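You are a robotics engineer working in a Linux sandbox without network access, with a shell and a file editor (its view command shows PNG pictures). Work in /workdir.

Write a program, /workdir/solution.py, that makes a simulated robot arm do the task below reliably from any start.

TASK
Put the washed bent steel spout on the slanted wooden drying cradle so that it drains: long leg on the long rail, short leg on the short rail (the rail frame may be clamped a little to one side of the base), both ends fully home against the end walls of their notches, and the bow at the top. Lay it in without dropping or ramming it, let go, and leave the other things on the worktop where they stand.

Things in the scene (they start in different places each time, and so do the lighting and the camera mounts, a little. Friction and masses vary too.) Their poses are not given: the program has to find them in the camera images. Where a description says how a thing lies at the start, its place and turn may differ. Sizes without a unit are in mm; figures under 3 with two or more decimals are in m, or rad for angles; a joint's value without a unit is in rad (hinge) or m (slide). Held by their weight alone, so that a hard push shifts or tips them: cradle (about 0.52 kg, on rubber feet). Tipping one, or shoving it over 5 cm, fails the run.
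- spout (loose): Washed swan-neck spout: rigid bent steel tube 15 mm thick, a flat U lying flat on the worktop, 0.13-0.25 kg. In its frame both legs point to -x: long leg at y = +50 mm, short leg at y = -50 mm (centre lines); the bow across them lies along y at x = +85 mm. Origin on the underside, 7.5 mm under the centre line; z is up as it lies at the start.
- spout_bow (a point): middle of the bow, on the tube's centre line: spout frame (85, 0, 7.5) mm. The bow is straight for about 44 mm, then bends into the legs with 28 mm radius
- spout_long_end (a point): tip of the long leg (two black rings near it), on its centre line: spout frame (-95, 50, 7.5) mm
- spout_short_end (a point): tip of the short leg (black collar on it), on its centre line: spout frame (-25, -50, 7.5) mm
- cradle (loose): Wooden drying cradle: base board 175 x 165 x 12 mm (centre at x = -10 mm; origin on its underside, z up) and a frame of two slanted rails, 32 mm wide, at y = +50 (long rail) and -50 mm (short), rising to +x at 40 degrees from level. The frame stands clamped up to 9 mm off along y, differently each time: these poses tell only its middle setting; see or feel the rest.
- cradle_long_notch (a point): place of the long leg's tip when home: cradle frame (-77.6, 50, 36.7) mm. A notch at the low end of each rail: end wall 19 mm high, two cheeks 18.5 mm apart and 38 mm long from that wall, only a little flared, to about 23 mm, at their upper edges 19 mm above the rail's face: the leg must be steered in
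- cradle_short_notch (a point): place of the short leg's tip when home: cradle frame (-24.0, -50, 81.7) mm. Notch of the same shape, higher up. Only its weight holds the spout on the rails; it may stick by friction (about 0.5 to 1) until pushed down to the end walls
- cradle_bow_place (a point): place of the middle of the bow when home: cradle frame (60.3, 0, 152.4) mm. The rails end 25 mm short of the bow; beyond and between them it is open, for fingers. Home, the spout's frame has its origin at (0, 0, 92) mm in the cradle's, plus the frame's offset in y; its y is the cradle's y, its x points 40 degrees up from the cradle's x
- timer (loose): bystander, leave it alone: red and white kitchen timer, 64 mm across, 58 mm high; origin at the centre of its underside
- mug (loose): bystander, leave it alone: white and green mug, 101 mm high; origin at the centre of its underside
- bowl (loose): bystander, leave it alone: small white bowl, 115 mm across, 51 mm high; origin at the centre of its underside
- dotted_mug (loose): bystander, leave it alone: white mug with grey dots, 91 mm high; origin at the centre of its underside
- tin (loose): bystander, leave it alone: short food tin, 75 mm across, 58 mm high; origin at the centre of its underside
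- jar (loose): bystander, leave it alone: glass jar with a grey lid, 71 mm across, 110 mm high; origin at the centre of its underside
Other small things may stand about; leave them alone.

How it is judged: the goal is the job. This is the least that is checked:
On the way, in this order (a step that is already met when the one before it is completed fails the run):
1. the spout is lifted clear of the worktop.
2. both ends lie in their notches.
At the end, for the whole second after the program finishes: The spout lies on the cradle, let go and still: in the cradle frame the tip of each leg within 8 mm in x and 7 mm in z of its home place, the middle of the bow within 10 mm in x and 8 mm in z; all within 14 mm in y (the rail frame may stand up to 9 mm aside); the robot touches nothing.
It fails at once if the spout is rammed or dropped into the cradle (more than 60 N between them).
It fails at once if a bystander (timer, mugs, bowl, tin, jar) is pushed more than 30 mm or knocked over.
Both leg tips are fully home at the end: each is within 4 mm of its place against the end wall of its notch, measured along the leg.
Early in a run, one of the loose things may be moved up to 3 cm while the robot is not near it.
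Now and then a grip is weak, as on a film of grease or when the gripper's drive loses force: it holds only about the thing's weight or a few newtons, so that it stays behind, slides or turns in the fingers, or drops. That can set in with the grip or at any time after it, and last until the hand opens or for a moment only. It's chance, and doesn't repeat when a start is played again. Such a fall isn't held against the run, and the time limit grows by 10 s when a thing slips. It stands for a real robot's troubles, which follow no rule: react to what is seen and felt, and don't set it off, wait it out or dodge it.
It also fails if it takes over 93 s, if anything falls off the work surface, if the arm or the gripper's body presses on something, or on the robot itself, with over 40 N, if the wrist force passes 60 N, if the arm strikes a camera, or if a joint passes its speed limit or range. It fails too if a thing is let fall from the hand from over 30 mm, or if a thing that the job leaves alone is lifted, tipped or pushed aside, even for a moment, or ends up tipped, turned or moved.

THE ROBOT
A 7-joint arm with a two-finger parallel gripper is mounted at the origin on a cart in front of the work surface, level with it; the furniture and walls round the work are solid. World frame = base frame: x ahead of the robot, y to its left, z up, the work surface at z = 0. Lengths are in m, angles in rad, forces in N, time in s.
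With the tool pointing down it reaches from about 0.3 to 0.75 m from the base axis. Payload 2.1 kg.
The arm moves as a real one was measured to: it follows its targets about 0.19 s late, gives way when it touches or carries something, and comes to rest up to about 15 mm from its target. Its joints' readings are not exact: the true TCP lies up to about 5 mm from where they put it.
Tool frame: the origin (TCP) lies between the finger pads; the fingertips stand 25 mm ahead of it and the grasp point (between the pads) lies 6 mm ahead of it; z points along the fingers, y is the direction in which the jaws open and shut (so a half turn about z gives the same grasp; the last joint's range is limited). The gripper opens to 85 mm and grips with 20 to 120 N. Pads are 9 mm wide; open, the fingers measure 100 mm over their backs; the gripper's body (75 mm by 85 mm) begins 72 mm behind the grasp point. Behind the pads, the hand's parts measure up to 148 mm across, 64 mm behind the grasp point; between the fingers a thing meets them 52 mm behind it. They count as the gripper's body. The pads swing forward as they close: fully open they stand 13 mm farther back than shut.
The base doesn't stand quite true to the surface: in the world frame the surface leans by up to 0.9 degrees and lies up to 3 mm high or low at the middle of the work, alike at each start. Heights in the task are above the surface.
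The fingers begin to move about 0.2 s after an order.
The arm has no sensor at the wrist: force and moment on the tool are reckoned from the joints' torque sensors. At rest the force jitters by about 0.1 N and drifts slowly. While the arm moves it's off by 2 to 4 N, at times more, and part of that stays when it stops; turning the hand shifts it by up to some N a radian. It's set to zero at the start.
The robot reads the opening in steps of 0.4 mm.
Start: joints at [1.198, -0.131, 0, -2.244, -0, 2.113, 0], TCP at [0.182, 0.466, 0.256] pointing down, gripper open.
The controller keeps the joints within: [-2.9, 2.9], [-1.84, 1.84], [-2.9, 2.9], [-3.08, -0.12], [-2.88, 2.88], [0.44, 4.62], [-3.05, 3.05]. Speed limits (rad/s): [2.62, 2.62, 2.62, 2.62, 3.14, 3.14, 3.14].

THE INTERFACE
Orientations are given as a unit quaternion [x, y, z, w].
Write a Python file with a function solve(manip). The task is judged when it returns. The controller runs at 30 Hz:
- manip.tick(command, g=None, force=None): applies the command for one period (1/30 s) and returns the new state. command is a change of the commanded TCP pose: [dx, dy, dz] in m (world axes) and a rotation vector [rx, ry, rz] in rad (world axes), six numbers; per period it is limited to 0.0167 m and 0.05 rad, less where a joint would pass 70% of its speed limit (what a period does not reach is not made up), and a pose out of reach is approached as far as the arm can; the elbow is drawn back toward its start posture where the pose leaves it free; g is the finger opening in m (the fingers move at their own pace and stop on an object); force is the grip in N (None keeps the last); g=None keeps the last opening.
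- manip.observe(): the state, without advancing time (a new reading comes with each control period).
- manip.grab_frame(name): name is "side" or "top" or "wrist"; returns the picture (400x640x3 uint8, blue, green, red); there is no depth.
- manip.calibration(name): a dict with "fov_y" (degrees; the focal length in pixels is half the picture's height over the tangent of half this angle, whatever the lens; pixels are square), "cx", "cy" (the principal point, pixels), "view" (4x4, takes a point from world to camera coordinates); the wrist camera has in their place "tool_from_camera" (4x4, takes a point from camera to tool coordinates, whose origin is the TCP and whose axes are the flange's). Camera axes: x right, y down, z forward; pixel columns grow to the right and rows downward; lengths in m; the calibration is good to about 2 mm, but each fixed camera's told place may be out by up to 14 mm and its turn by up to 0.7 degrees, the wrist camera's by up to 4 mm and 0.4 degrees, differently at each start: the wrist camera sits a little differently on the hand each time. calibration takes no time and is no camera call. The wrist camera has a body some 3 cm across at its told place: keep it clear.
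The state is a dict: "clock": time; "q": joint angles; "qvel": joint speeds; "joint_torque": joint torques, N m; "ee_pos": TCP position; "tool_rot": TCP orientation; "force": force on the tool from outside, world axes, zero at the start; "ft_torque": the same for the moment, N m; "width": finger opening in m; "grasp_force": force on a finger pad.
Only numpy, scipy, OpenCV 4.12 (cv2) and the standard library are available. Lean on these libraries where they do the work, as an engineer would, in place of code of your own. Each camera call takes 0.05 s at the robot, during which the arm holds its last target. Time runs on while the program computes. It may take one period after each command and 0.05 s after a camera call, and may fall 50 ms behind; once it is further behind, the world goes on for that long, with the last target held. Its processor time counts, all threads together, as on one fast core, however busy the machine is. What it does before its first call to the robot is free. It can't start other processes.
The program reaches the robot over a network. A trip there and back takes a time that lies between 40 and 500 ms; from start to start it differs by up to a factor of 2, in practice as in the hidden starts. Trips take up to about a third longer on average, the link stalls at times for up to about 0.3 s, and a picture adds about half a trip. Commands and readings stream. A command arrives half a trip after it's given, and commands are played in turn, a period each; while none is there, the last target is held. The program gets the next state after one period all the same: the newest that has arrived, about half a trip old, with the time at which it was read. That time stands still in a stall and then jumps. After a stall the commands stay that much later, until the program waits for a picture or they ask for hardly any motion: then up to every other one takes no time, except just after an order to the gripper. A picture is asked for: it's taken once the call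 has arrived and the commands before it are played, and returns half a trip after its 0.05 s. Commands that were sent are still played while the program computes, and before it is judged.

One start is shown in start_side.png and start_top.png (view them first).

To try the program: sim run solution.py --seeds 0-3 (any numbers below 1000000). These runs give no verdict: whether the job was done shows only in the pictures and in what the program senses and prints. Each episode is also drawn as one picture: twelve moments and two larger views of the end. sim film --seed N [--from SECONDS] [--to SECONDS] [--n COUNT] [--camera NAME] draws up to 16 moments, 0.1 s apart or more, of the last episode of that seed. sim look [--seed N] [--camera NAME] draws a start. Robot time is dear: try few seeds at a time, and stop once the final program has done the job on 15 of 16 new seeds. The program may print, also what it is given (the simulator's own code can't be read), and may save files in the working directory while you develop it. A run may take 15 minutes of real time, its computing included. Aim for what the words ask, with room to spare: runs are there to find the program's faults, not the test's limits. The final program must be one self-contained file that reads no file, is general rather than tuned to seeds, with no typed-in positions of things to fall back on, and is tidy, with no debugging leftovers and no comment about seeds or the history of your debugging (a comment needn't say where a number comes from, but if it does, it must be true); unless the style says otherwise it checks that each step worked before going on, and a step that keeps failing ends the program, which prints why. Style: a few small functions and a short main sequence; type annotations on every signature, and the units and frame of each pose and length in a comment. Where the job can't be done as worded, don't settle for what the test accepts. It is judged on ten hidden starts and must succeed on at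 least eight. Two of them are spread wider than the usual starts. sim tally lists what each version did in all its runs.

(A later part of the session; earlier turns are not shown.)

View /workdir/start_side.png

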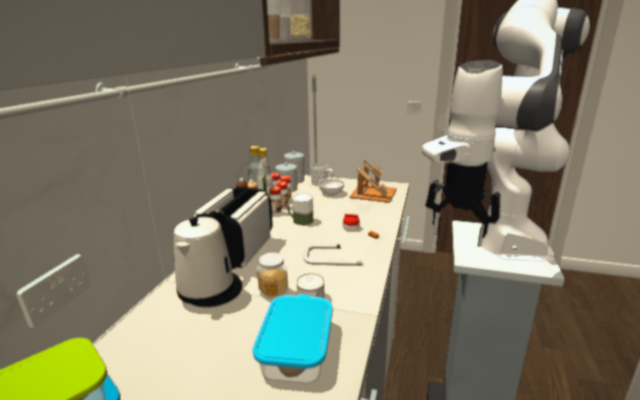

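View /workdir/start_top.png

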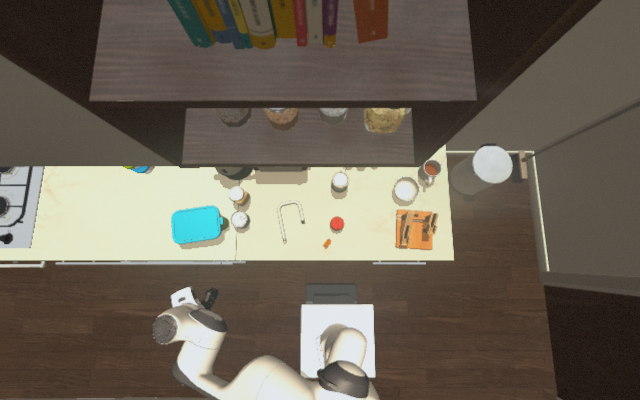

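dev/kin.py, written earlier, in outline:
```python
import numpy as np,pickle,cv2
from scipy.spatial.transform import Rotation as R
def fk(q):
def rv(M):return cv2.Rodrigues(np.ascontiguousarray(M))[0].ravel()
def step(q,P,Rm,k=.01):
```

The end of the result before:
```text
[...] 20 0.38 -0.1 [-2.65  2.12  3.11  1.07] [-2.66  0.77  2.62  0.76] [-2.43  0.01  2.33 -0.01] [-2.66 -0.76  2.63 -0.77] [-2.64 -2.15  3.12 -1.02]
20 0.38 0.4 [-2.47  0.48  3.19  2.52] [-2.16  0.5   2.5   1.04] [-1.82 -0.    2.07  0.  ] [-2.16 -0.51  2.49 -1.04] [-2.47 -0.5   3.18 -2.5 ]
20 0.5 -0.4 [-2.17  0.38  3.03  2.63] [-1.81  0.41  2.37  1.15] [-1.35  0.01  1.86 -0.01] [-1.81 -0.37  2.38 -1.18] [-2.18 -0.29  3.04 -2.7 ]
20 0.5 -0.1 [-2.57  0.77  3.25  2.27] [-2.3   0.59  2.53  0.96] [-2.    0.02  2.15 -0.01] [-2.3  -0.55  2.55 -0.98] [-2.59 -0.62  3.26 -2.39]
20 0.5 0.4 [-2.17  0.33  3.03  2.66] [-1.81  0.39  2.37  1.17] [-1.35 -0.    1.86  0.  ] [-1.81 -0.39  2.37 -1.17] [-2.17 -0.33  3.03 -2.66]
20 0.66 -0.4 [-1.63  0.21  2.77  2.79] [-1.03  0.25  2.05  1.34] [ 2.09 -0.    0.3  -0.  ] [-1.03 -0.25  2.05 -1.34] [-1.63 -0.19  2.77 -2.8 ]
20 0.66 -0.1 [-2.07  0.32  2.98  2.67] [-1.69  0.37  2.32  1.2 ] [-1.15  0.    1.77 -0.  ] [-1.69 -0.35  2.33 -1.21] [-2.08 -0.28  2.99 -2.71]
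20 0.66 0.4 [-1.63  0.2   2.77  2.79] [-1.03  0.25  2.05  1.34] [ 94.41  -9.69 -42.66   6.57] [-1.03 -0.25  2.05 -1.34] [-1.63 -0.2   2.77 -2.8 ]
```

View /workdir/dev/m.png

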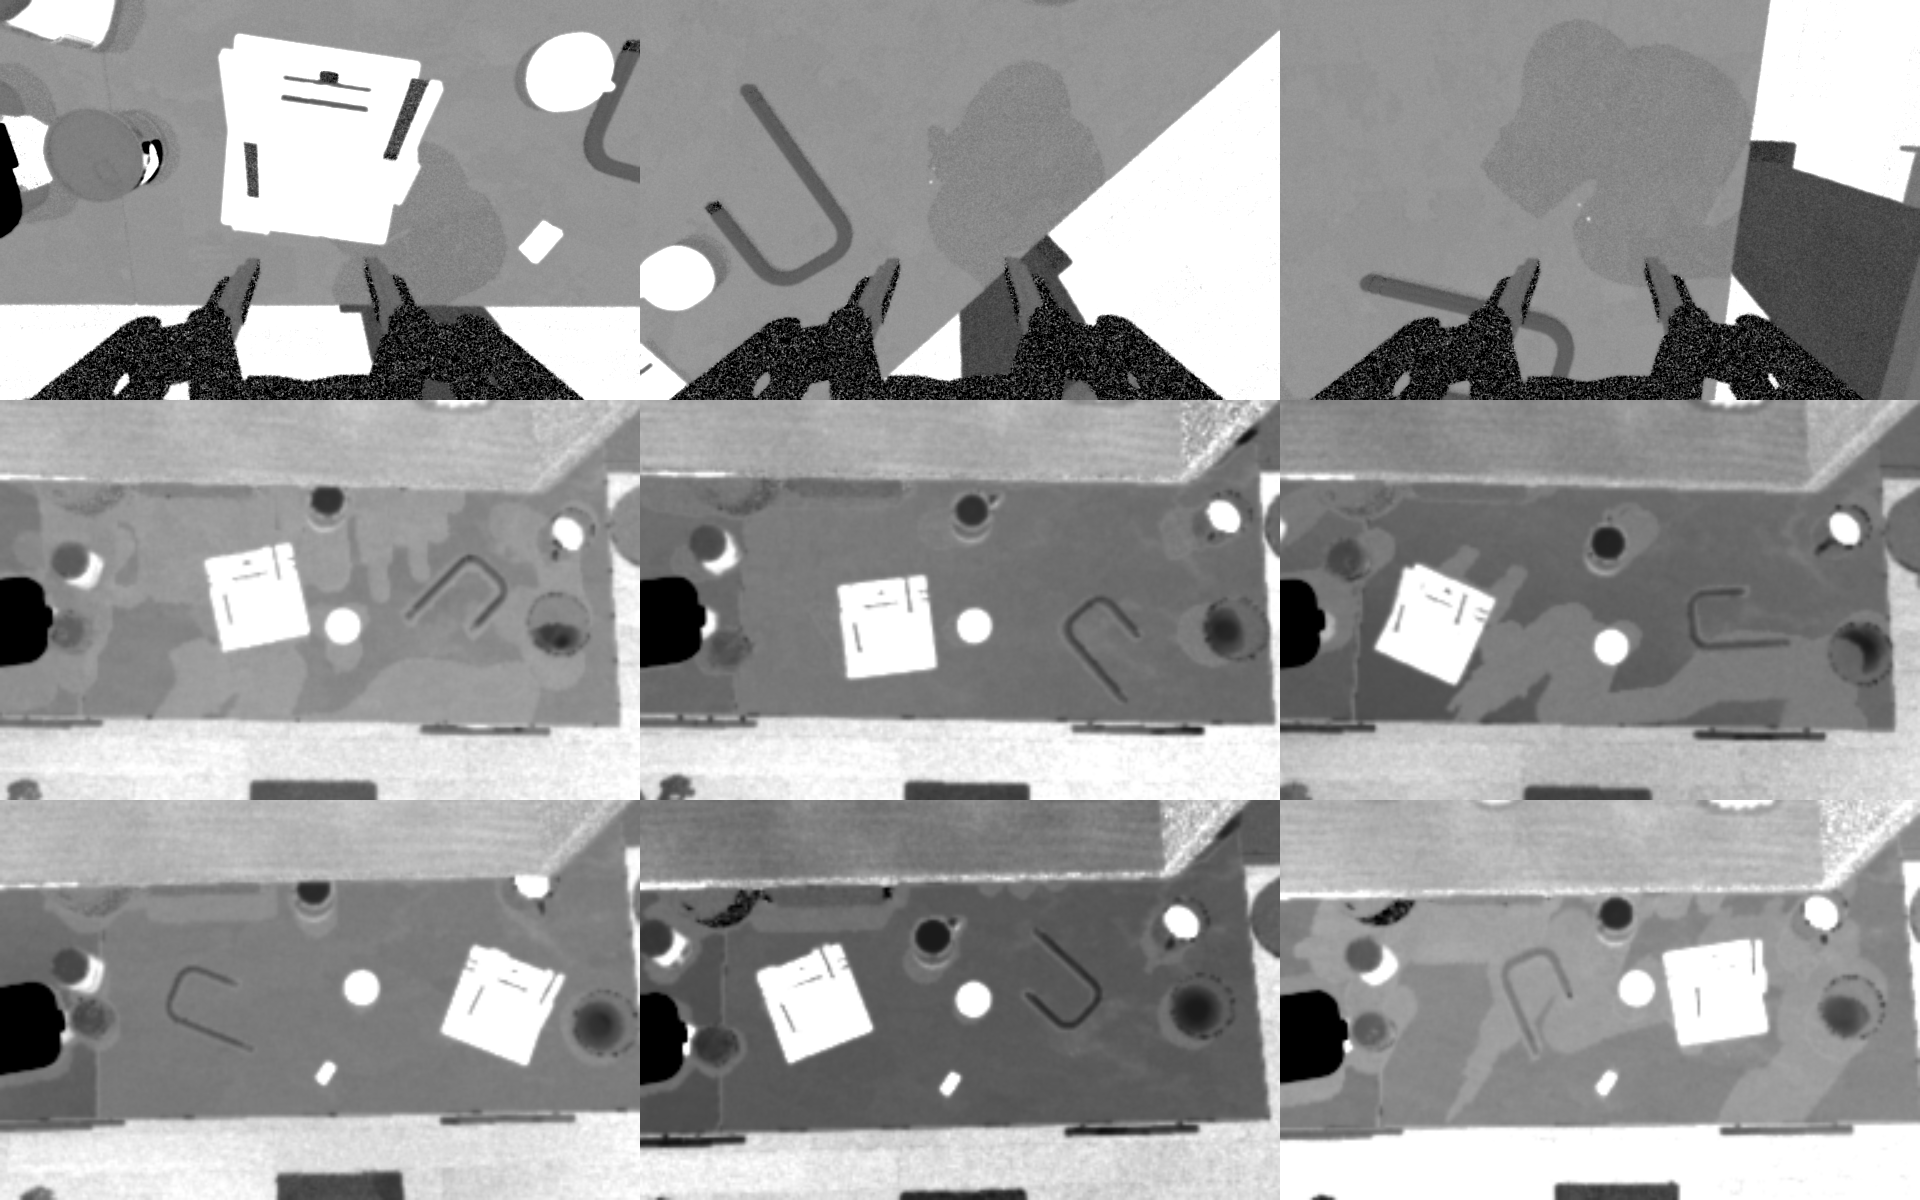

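```bash
cd /workdir; cat > dev/an4.py <<'E'
import sys;sys.path.insert(0,'dev')
from kin import *
from scipy.optimize import least_squares
np.set_printoptions(precision=3)
cal,pics,log=pickle.load(open('dev/probe.pkl','rb'))
q=Q0.copy();QT=[]
for P,Q,s in log:
    q=step(q,P,R.from_quat(Q).as_matrix(),.02);q=step(q,P,R.from_quat(Q).as_matrix(),0);QT.append(q)
QT=np.array(QT);QM=np.array([l[2]['q'] for l in log]);JJ=np.array([fk(q)[1] for q in QT])
rest=[i for i in range(20,len(log)) if np.abs(log[i][0]-log[i-20][0]).max()<1e-12][::3]
def simu(x):
    x=np.exp(x);Kq=np.diag([40,30,50,25,35,25,10.])*x[9:16];Kx=np.diag([x[0]]*3+[x[1]]*3);f=x[2:9];q=Q0.copy();o=[]
    for i in range(0,len(QT)):
        if i%2==0:
            K=Kq+JJ[i].T@Kx@JJ[i];e=QT[i]-q
            for it in range(12):
                for j in range(7):
                    t=K[j]@e
                    if abs(t)>f[j]: e[j]-=(t-np.sign(t)*f[j])/K[j,j]
            q=QT[i]-e
        o.append(q)
    return np.array(o)
def res(x):
    o=simu(x);return np.r_[(np.einsum('nij,nj->ni',JJ[rest],(o-QM)[rest])*[1000,1000,1000,200,200,200]).ravel(),x[9:]*3]
o=least_squares(res,np.log([750,15,.6,1,.5,1,.8,.5,.5]+[1]*7),diff_step=None,max_nfev=25);print(np.exp(o.x),o.fun[:-7].reshape(-1,6).std(0))
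E
time python3 dev/an4.py
```

```text
[212.032   4.316   0.706   0.257   0.361   0.415   1.281   0.702   0.114   2.808   0.409   2.532   0.748   1.325   0.929   0.374] [1.052 0.773 0.562 0.32  0.205 0.252]

real	0m28.167s
user	0m28.021s
sys	0m0.249s
```

```bash
cd /workdir; cat > dev/probe2.py <<'E'
import numpy as np, cv2, pickle
from scipy.spatial.transform import Rotation as R
DH=[(0,.333,0),(0,0,-1),(0,.316,1),(.0825,0,1),(-.0825,.384,-1),(0,0,1),(.088,.2734,1)]
def jac(q):
    M=np.eye(4);F=[]
    for (a,d,sa),t in zip(DH,q):
        ca=1-abs(sa);c,s=np.cos(t),np.sin(t)
        M=M@np.array([[c,-s,0,a],[s*ca,c*ca,-sa,-sa*d],[s*sa,c*sa,ca,ca*d],[0,0,0,1]]);F.append(M)
    F=np.array(F);ax=F[:,:3,2]
    return np.vstack([np.cross(ax,M[:3,3]-F[:,:3,3]).T,ax.T])
def solve(m):
    np.set_printoptions(precision=1,suppress=True,linewidth=150)
    s=m.observe();P=np.array(s['ee_pos']);Q=R.from_quat(s['tool_rot']);cP,cQ=P,Q;bias=np.zeros(6);log=[]
    def tick(d=np.zeros(6)):
        nonlocal cP,cQ,s
        o=bias+d;p=P+o[:3];q=R.from_rotvec(o[3:])*Q
        s=m.tick(np.r_[p-cP,(q*cQ.inv()).as_rotvec()]);cP,cQ=p,q;log.append((err(),o,s))
    def err():return np.r_[P-s['ee_pos'],(Q*R.from_quat(s['tool_rot']).inv()).as_rotvec()]
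    def hold(n):
        for _ in range(n):tick()
    def pr(t):print(t,round(s['clock'],1),err()*1000,np.array(s['force']))
    D=np.array([.005,.018,.005,-.025,.021,.027,-.022])
    def go(p,q,T,w=None):
        nonlocal P,Q
        n=int(T*30);dp=np.array(p)-P;dr=(q*Q.inv()).as_rotvec();u=np.linspace(0,1,n+1);u=np.diff(u*u*(3-2*u))
        for i,k in enumerate(u):
            P=P+dp*k;Q=R.from_rotvec(dr*k)*Q;tick(w(i) if w else 0)
    def down(y,t):return R.from_euler('ZYX',[y,-t,180],degrees=True)
    def shake(per,amp,n):
        d=jac(s['q'])@D
        for i in range(n):tick(d*amp*(1-i/n)*np.sin(2*np.pi*i/per))
        e=np.array([l[0] for l in log[-n:]]);print('  range',np.ptp(e,axis=0)*1000)
        hold(14);pr(f'shake {per} {amp} {n}')
    go([.45,.25,.22],down(0,20),2.2);hold(18);pr('arrive');shake(8,2.,32)
    go([.49,.2,.16],down(10,15),.8);hold(18);pr('arrive');shake(12,2.,36)
    go([.45,.25,.2],down(0,20),.8);hold(18);pr('arrive')
    for k in range(5):
        bias+=err();hold(18);pr('integ')
    go([.466,.25,.18],down(0,20),1);hold(18);pr('lower')
    bias[:]=0
    go([.49,.2,.16],down(10,15),.8);hold(18);pr('arrive')
    for k in range(4):
        bias+=err();hold(18);pr('integ')
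    bias[:]=0
    go([.45,.25,.2],down(0,20),.8);d=jac(s['q'])@D;w=lambda i:d*1.1*np.sin(2*np.pi*i/6)
    n=len(log);go(P,Q,1.2,w);go([.466,.25,.18],down(0,20),1.2,w);go(P,Q,.8,w)
    e=np.array([l[0] for l in log[n:]]).reshape(-1,6,6)*1000
    for k in e:print(k.mean(0),np.ptp(k,axis=0))
    pickle.dump(log,open('dev/probe2.pkl','wb'))
E
sim run dev/probe2.py --seeds 1
```

```text
seed 1: ran (22.65 s)
  peaks (forces smoothed over 0.04 s; joint_speed as a share of its limit): {'wrist_N': 3.36, 'joint_speed': 0.3}
  printed:
    arrive 2.7 [  2.5   2.8  -1.4   5.  -17.4  -9.7] [-5.8  0.6 -1.2]
      range [ 9.1  1.2  7.8  7.8 20.8 20.7]
    shake 8 2.0 32 4.2 [-1.5  1.3 -0.8 12.3 -5.8 -2.1] [-5.6  0.6 -1.7]
    arrive 5.6 [ 2.8  4.4 -0.6 14.  -5.9  9.4] [-5.5  0.4 -0.7]
      range [22.6  5.5 22.1 20.8 43.6 22.8]
    shake 12 2.0 36 7.3 [-4.2  0.2 -1.6  2.6 -0.2 -3.5] [-4.9 -0.6 -0.5]
    arrive 8.6 [ -9.3  -7.   -2.  -14.7  -0.4 -20.1] [-5.9  0.9 -1.3]
    integ 9.3 [-1.4  0.3  2.4 -2.  -4.3  3.3] [-5.7  2.2 -1. ]
    integ 9.9 [ 0.6  1.4 -0.4  0.2  0.9  3.3] [-6.4  0.4 -1.5]
    integ 10.4 [ 1.1  1.4 -0.9  0.6  1.8  2.5] [-5.1  0.1 -1.1]
    integ 11.1 [ 1.1  1.4 -0.9  0.7  1.8  2.5] [-4.8  0.2 -1.1]
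    integ 11.7 [ 1.1  1.4 -0.9  0.7  1.8  2.5] [-4.7 -0.  -1.3]
    lower 13.3 [ 11.3   4.6  -2.   22.8 -14.8   1.5] [-5.6  0.9 -0.1]
    arrive 14.7 [ 1.   4.2 -4.2 13.4 -3.   9.1] [-4.4  0.7 -0.5]
    integ 15.2 [-0.5  1.2 -2.6  2.8 -0.3 -0.6] [-4.3  0.  -1.9]
    integ 15.9 [-0.4 -1.4  1.  -1.3 -1.4 -3.3] [-5.8 -0.5 -0.8]
    integ 16.4 [-0.3 -1.6  2.  -1.6 -2.2 -3.1] [-5.6 -0.8 -0. ]
    integ 17.1 [-0.8 -0.3  2.  -1.5 -2.2 -0.6] [-5.2 -0.4 -0.2]
    [-29.3  14.5  18.2  -9.3 -35.8 -89.5] [10.5 15.3 11.1  3.2 21.  45.7]
    [-15.9  -1.8   5.  -12.6 -12.5 -41. ] [10.9 11.2 10.4  2.6 17.7 33.6]
    [ -7.8  -7.2   1.3 -13.6  -6.  -26.7] [2.9 0.4 1.4 1.1 2.3 4.5]
    [ -6.7  -5.3   0.2 -12.6  -1.8 -14.4] [1.7 1.8 2.5 1.7 5.3 8.3]
    [ -6.4  -4.1  -0.3 -12.   -0.1  -9.9] [1.7 0.7 2.2 1.9 4.5 3.4]
    [ -6.1  -3.5  -0.5 -11.6   0.8  -7.7] [2.  0.5 2.2 2.3 3.8 2. ]
    [ -5.9  -3.2  -2.  -11.8   2.7  -6. ] [2.5 0.4 4.  2.4 5.6 2.6]
    [ -3.6  -3.   -5.4 -11.6   3.6  -5.1] [4.5 0.4 1.2 2.6 4.5 1.6]
    [  0.5  -2.6  -9.4 -10.8   3.   -4.7] [4.1 0.4 4.2 2.6 4.3 1.5]
    [  4.   -2.  -13.9 -10.    2.7  -3.7] [3.7 1.  3.3 2.9 4.9 1.2]
    [  6.4  -1.  -17.7  -9.    2.5  -2.2] [3.6 0.9 1.3 3.1 5.7 0.3]
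    [  6.5   0.8 -17.2  -4.6  -1.1  -0.4] [3.3 1.8 3.3 4.5 6.5 2.8]
    [  4.    2.2 -14.3  -0.1  -4.9   1.5] [2.6 0.9 4.2 4.6 7.  1.1]
    [  1.7   3.  -11.8   2.8  -7.5   2.5] [1.  0.5 3.7 3.3 6.  0.8]
    [ -0.3   3.2 -10.4   4.8  -8.4   2.9] [1.  0.  2.7 2.3 4.4 1.5]
    [ -1.6   3.  -10.1   5.3  -8.    2.8] [1.4 0.1 2.6 2.3 4.4 1.9]
seed 1 drawn, picture: /workdir/pics/film_2_1.png
1 run
```

```bash
cd /workdir; cat > dev/an5.py <<'E'
import sys;sys.path.insert(0,'dev')
from kin import *
def plot(series,name,W=1800,H=200):
    im=np.full((H*len(series),W,3),255,'u1')
    for k,(ls,lim) in enumerate(series):
        cv2.line(im,(0,k*H+H//2),(W,k*H+H//2),(200,200,200));cv2.line(im,(0,k*H),(W,k*H),(0,0,0))
        for l,c in zip(ls,[(0,0,255),(0,150,0),(255,0,0)]):
            cv2.polylines(im,[np.c_[np.linspace(0,W,len(l)),k*H+H/2-np.clip(np.array(l)/lim,-1,1)*H/2].astype('i4')],0,c,1,cv2.LINE_AA)
    cv2.imwrite(name,im)
def targets(C):
    q=Q0.copy();o=[]
    for P,M in C: q=step(step(q,P,M,.02),P,M,0);o.append(q)
    return np.array(o)
cal,pics,l1=pickle.load(open('dev/probe.pkl','rb'));l2=pickle.load(open('dev/probe2.pkl','rb'))[:520]
T1=targets([(P,R.from_quat(Q).as_matrix()) for P,Q,s in l1])
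T2=targets([(s['ee_pos']+e[:3]+o[:3],(R.from_rotvec(o[3:])*R.from_rotvec(e[3:])*R.from_quat(s['tool_rot'])).as_matrix()) for e,o,s in l2])
M1=np.array([l[2]['q'] for l in l1]);M2=np.array([l[2]['q'] for l in l2])
if __name__=='__main__':
    e=np.r_[T1[:-8]-M1[8:],T2[:-8]-M2[8:]];v=np.r_[np.array([l[2]['qvel'] for l in l1])[8:],np.array([l[2]['qvel'] for l in l2])[8:]]
    plot([([e[:,j],v[:,j]*.2],.06) for j in range(7)],'dev/m.png')
    np.set_printoptions(precision=1)
    for i in range(265,512,6):print(i,(T2[i]-M2[300])*1000,(M2[i+8]-M2[300])*1000)
E
python3 dev/an5.py
```

View /workdir/dev/m.png

```text
265 [  7.6 -19.2  -2.3 -22.6 -27.2 -13.   40.5] [  0.   26.9  -2.4  26.9  29.7  13.  -40.8]
271 [  7.5 -19.3  -2.2 -22.6 -27.2 -13.   40.5] [  0.   19.2  -2.1  14.9   9.9   4.  -12. ]
277 [  7.5 -19.3  -2.2 -22.6 -27.1 -13.   40.5] [ 0.   9.8 -2.1  3.4  4.1  3.7 -2.6]
283 [  8.5 -28.2   0.4 -26.  -30.3 -16.4  42. ] [ 0.   6.5 -2.1  1.8  3.5  2.9 -1.4]
289 [  8.3 -28.2   0.5 -26.  -30.3 -16.4  42. ] [ 0.   2.5 -0.6  0.8  0.4  0.9 -0.3]
295 [  8.2 -28.2   0.6 -26.  -30.2 -16.4  41.9] [ 0.  -1.5  0.1 -0.8 -0.2 -0.3  0. ]
301 [  9.3 -23.9   0.8 -22.6 -28.8 -15.6  39. ] [ 0.  -1.9  0.1 -1.3 -0.4 -0.3  0.1]
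307 [  9.3 -23.9   0.8 -22.6 -28.8 -15.6  39. ] [ 0.  -1.9  0.5 -1.3 -0.4 -0.3  0.1]
313 [  9.3 -23.9   0.8 -22.6 -28.8 -15.6  39. ] [ 0.  -1.9  0.6 -1.3 -0.4 -0.3  0.1]
319 [ 10.2 -16.9   0.4 -17.6 -27.  -14.2  36. ] [ 0.  -1.9  0.6 -1.3 -0.4 -0.3  0.1]
325 [ 10.4 -16.9   0.3 -17.6 -27.  -14.2  36.1] [ 0.  -1.9  0.6 -1.3 -0.4 -0.3  0.1]
331 [ 10.5 -16.9   0.1 -17.6 -27.1 -14.2  36.1] [ 0.  -1.9  0.6 -1.3 -0.4 -0.3  0.1]
337 [ 11.6  -9.9  -0.4 -12.6 -25.2 -12.9  33.1] [ 0.  -1.9  0.6 -1.3 -0.4 -0.3  0.1]
343 [ 11.8  -9.9  -0.7 -12.5 -25.3 -12.9  33.1] [ 0.  -1.9  0.6 -1.3 -0.4 -0.3  0.1]
349 [ 12.1  -9.9  -1.  -12.5 -25.4 -12.9  33.2] [ 0.  -1.9  0.6 -1.3 -0.4 -0.3  0.1]
355 [ 12.1  -8.9  -1.3 -12.2 -26.  -12.3  33.5] [ 0.  -1.9  0.6 -1.3 -0.4 -0.3  0.1]
361 [  8.7   4.2  -2.3  -7.9 -32.9  -3.4  36.9] [ 0.  -1.9  0.6 -1.3 -0.8 -0.3  0.1]
367 [  3.3  26.5  -4.2  -0.3 -44.9  11.3  42.9] [ 0.   0.7  0.6 -1.3 -5.3 -0.3  0.2]
373 [ -2.   50.1  -6.7   8.3 -58.1  26.3  49.7] [  0.   10.    0.6  -1.3 -12.1  -0.3   4.5]
379 [ -5.   67.2  -9.3  14.9 -68.   36.8  54.9] [ -1.   24.   -1.3   2.1 -22.5  -0.2  11.3]
385 [ -4.5  71.2 -11.   16.5 -70.5  39.2  56.2] [ -3.8  40.9  -4.2   9.5 -31.9   6.1  15.9]
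391 [ -3.2  71.2 -12.3  16.5 -70.8  39.1  56.4] [ -4.7  55.2  -6.9  16.4 -37.   11.2  18.3]
397 [ -2.   71.2 -13.6  16.5 -71.   39.1  56.6] [ -4.7  56.6  -7.1  17.9 -37.8  11.2  18.8]
403 [ -0.   86.3 -27.1  32.9 -38.6  53.    9.6] [ -4.7  56.6  -7.5  18.1 -38.2  11.2  18.8]
409 [  -2.7   96.1  -56.3   30.9   20.7   64.8 -113.3] [ -4.7  61.7 -15.8  24.5 -38.3  22.3  12.1]
415 [  -9.   114.8  -95.7   35.3  116.6   71.9 -304.2] [ -4.7  74.8 -46.2  30.4   1.3  32.7 -83.4]
421 [ -18.3  133.7 -122.4   45.8  196.6   68.  -461.9] [  -8.4   90.8  -85.    33.    80.4   40.1 -243.5]
427 [ -23.2  138.8 -126.2   49.3  215.9   65.7 -500.2] [ -19.5  110.7 -116.9   42.2  160.6   40.8 -407.2]
433 [ -25.6  138.8 -123.8   49.3  216.1   65.7 -500.3] [ -26.8  124.9 -125.8   50.9  192.7   40.8 -476.2]
439 [ -27.8  138.8 -121.5   49.3  216.3   65.7 -500.4] [ -26.8  126.1 -125.8   52.   194.    40.8 -481. ]
445 [ -26.5  152.1 -119.2   47.5  241.    90.3 -524.2] [ -26.8  126.1 -125.8   52.1  194.2   40.8 -481.9]
451 [ -28.3  152.1 -117.4   47.5  241.1   90.3 -524.2] [ -26.8  131.9 -124.4   52.1  212.2   54.3 -499.8]
457 [ -29.9  152.1 -115.7   47.5  241.2   90.3 -524.3] [ -26.8  137.3 -123.8   52.1  217.1   59.7 -504.7]
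463 [ -30.6  157.5 -113.3   44.8  243.6   99.6 -523.2] [ -26.8  139.8 -123.1   52.1  218.6   61.4 -505.9]
469 [ -32.   157.5 -111.9   44.8  243.6   99.6 -523.2] [ -26.8  142.  -121.3   52.1  220.8   65.7 -506. ]
475 [ -33.3  157.5 -110.6   44.8  243.7   99.6 -523.2] [ -26.8  145.3 -120.2   52.1  221.8   68.5 -506. ]
481 [ -35.6  152.8 -110.1   41.9  238.4   98.3 -517.5] [ -26.8  145.7 -119.9   52.1  222.    68.7 -506. ]
487 [ -36.9  152.8 -108.8   41.9  238.5   98.3 -517.5] [ -27.2  145.7 -119.8   52.1  222.1   68.7 -506. ]
493 [ -38.1  152.8 -107.6   41.9  238.5   98.3 -517.5] [ -28.5  145.7 -119.4   52.1  222.    68.7 -506. ]
499 [ -40.5  145.7 -107.2   39.   232.7   95.3 -511.9] [ -29.5  145.7 -118.4   52.1  222.    68.7 -506. ]
505 [ -41.7  145.7 -106.    39.   232.8   95.3 -511.9] [ -32.3  145.7 -117.3   52.1  222.    68.7 -506. ]
511 [ -42.8  145.7 -104.9   39.   232.8   95.3 -512. ] [ -33.5  145.7 -116.4   52.1  222.1   68.7 -506. ]
```

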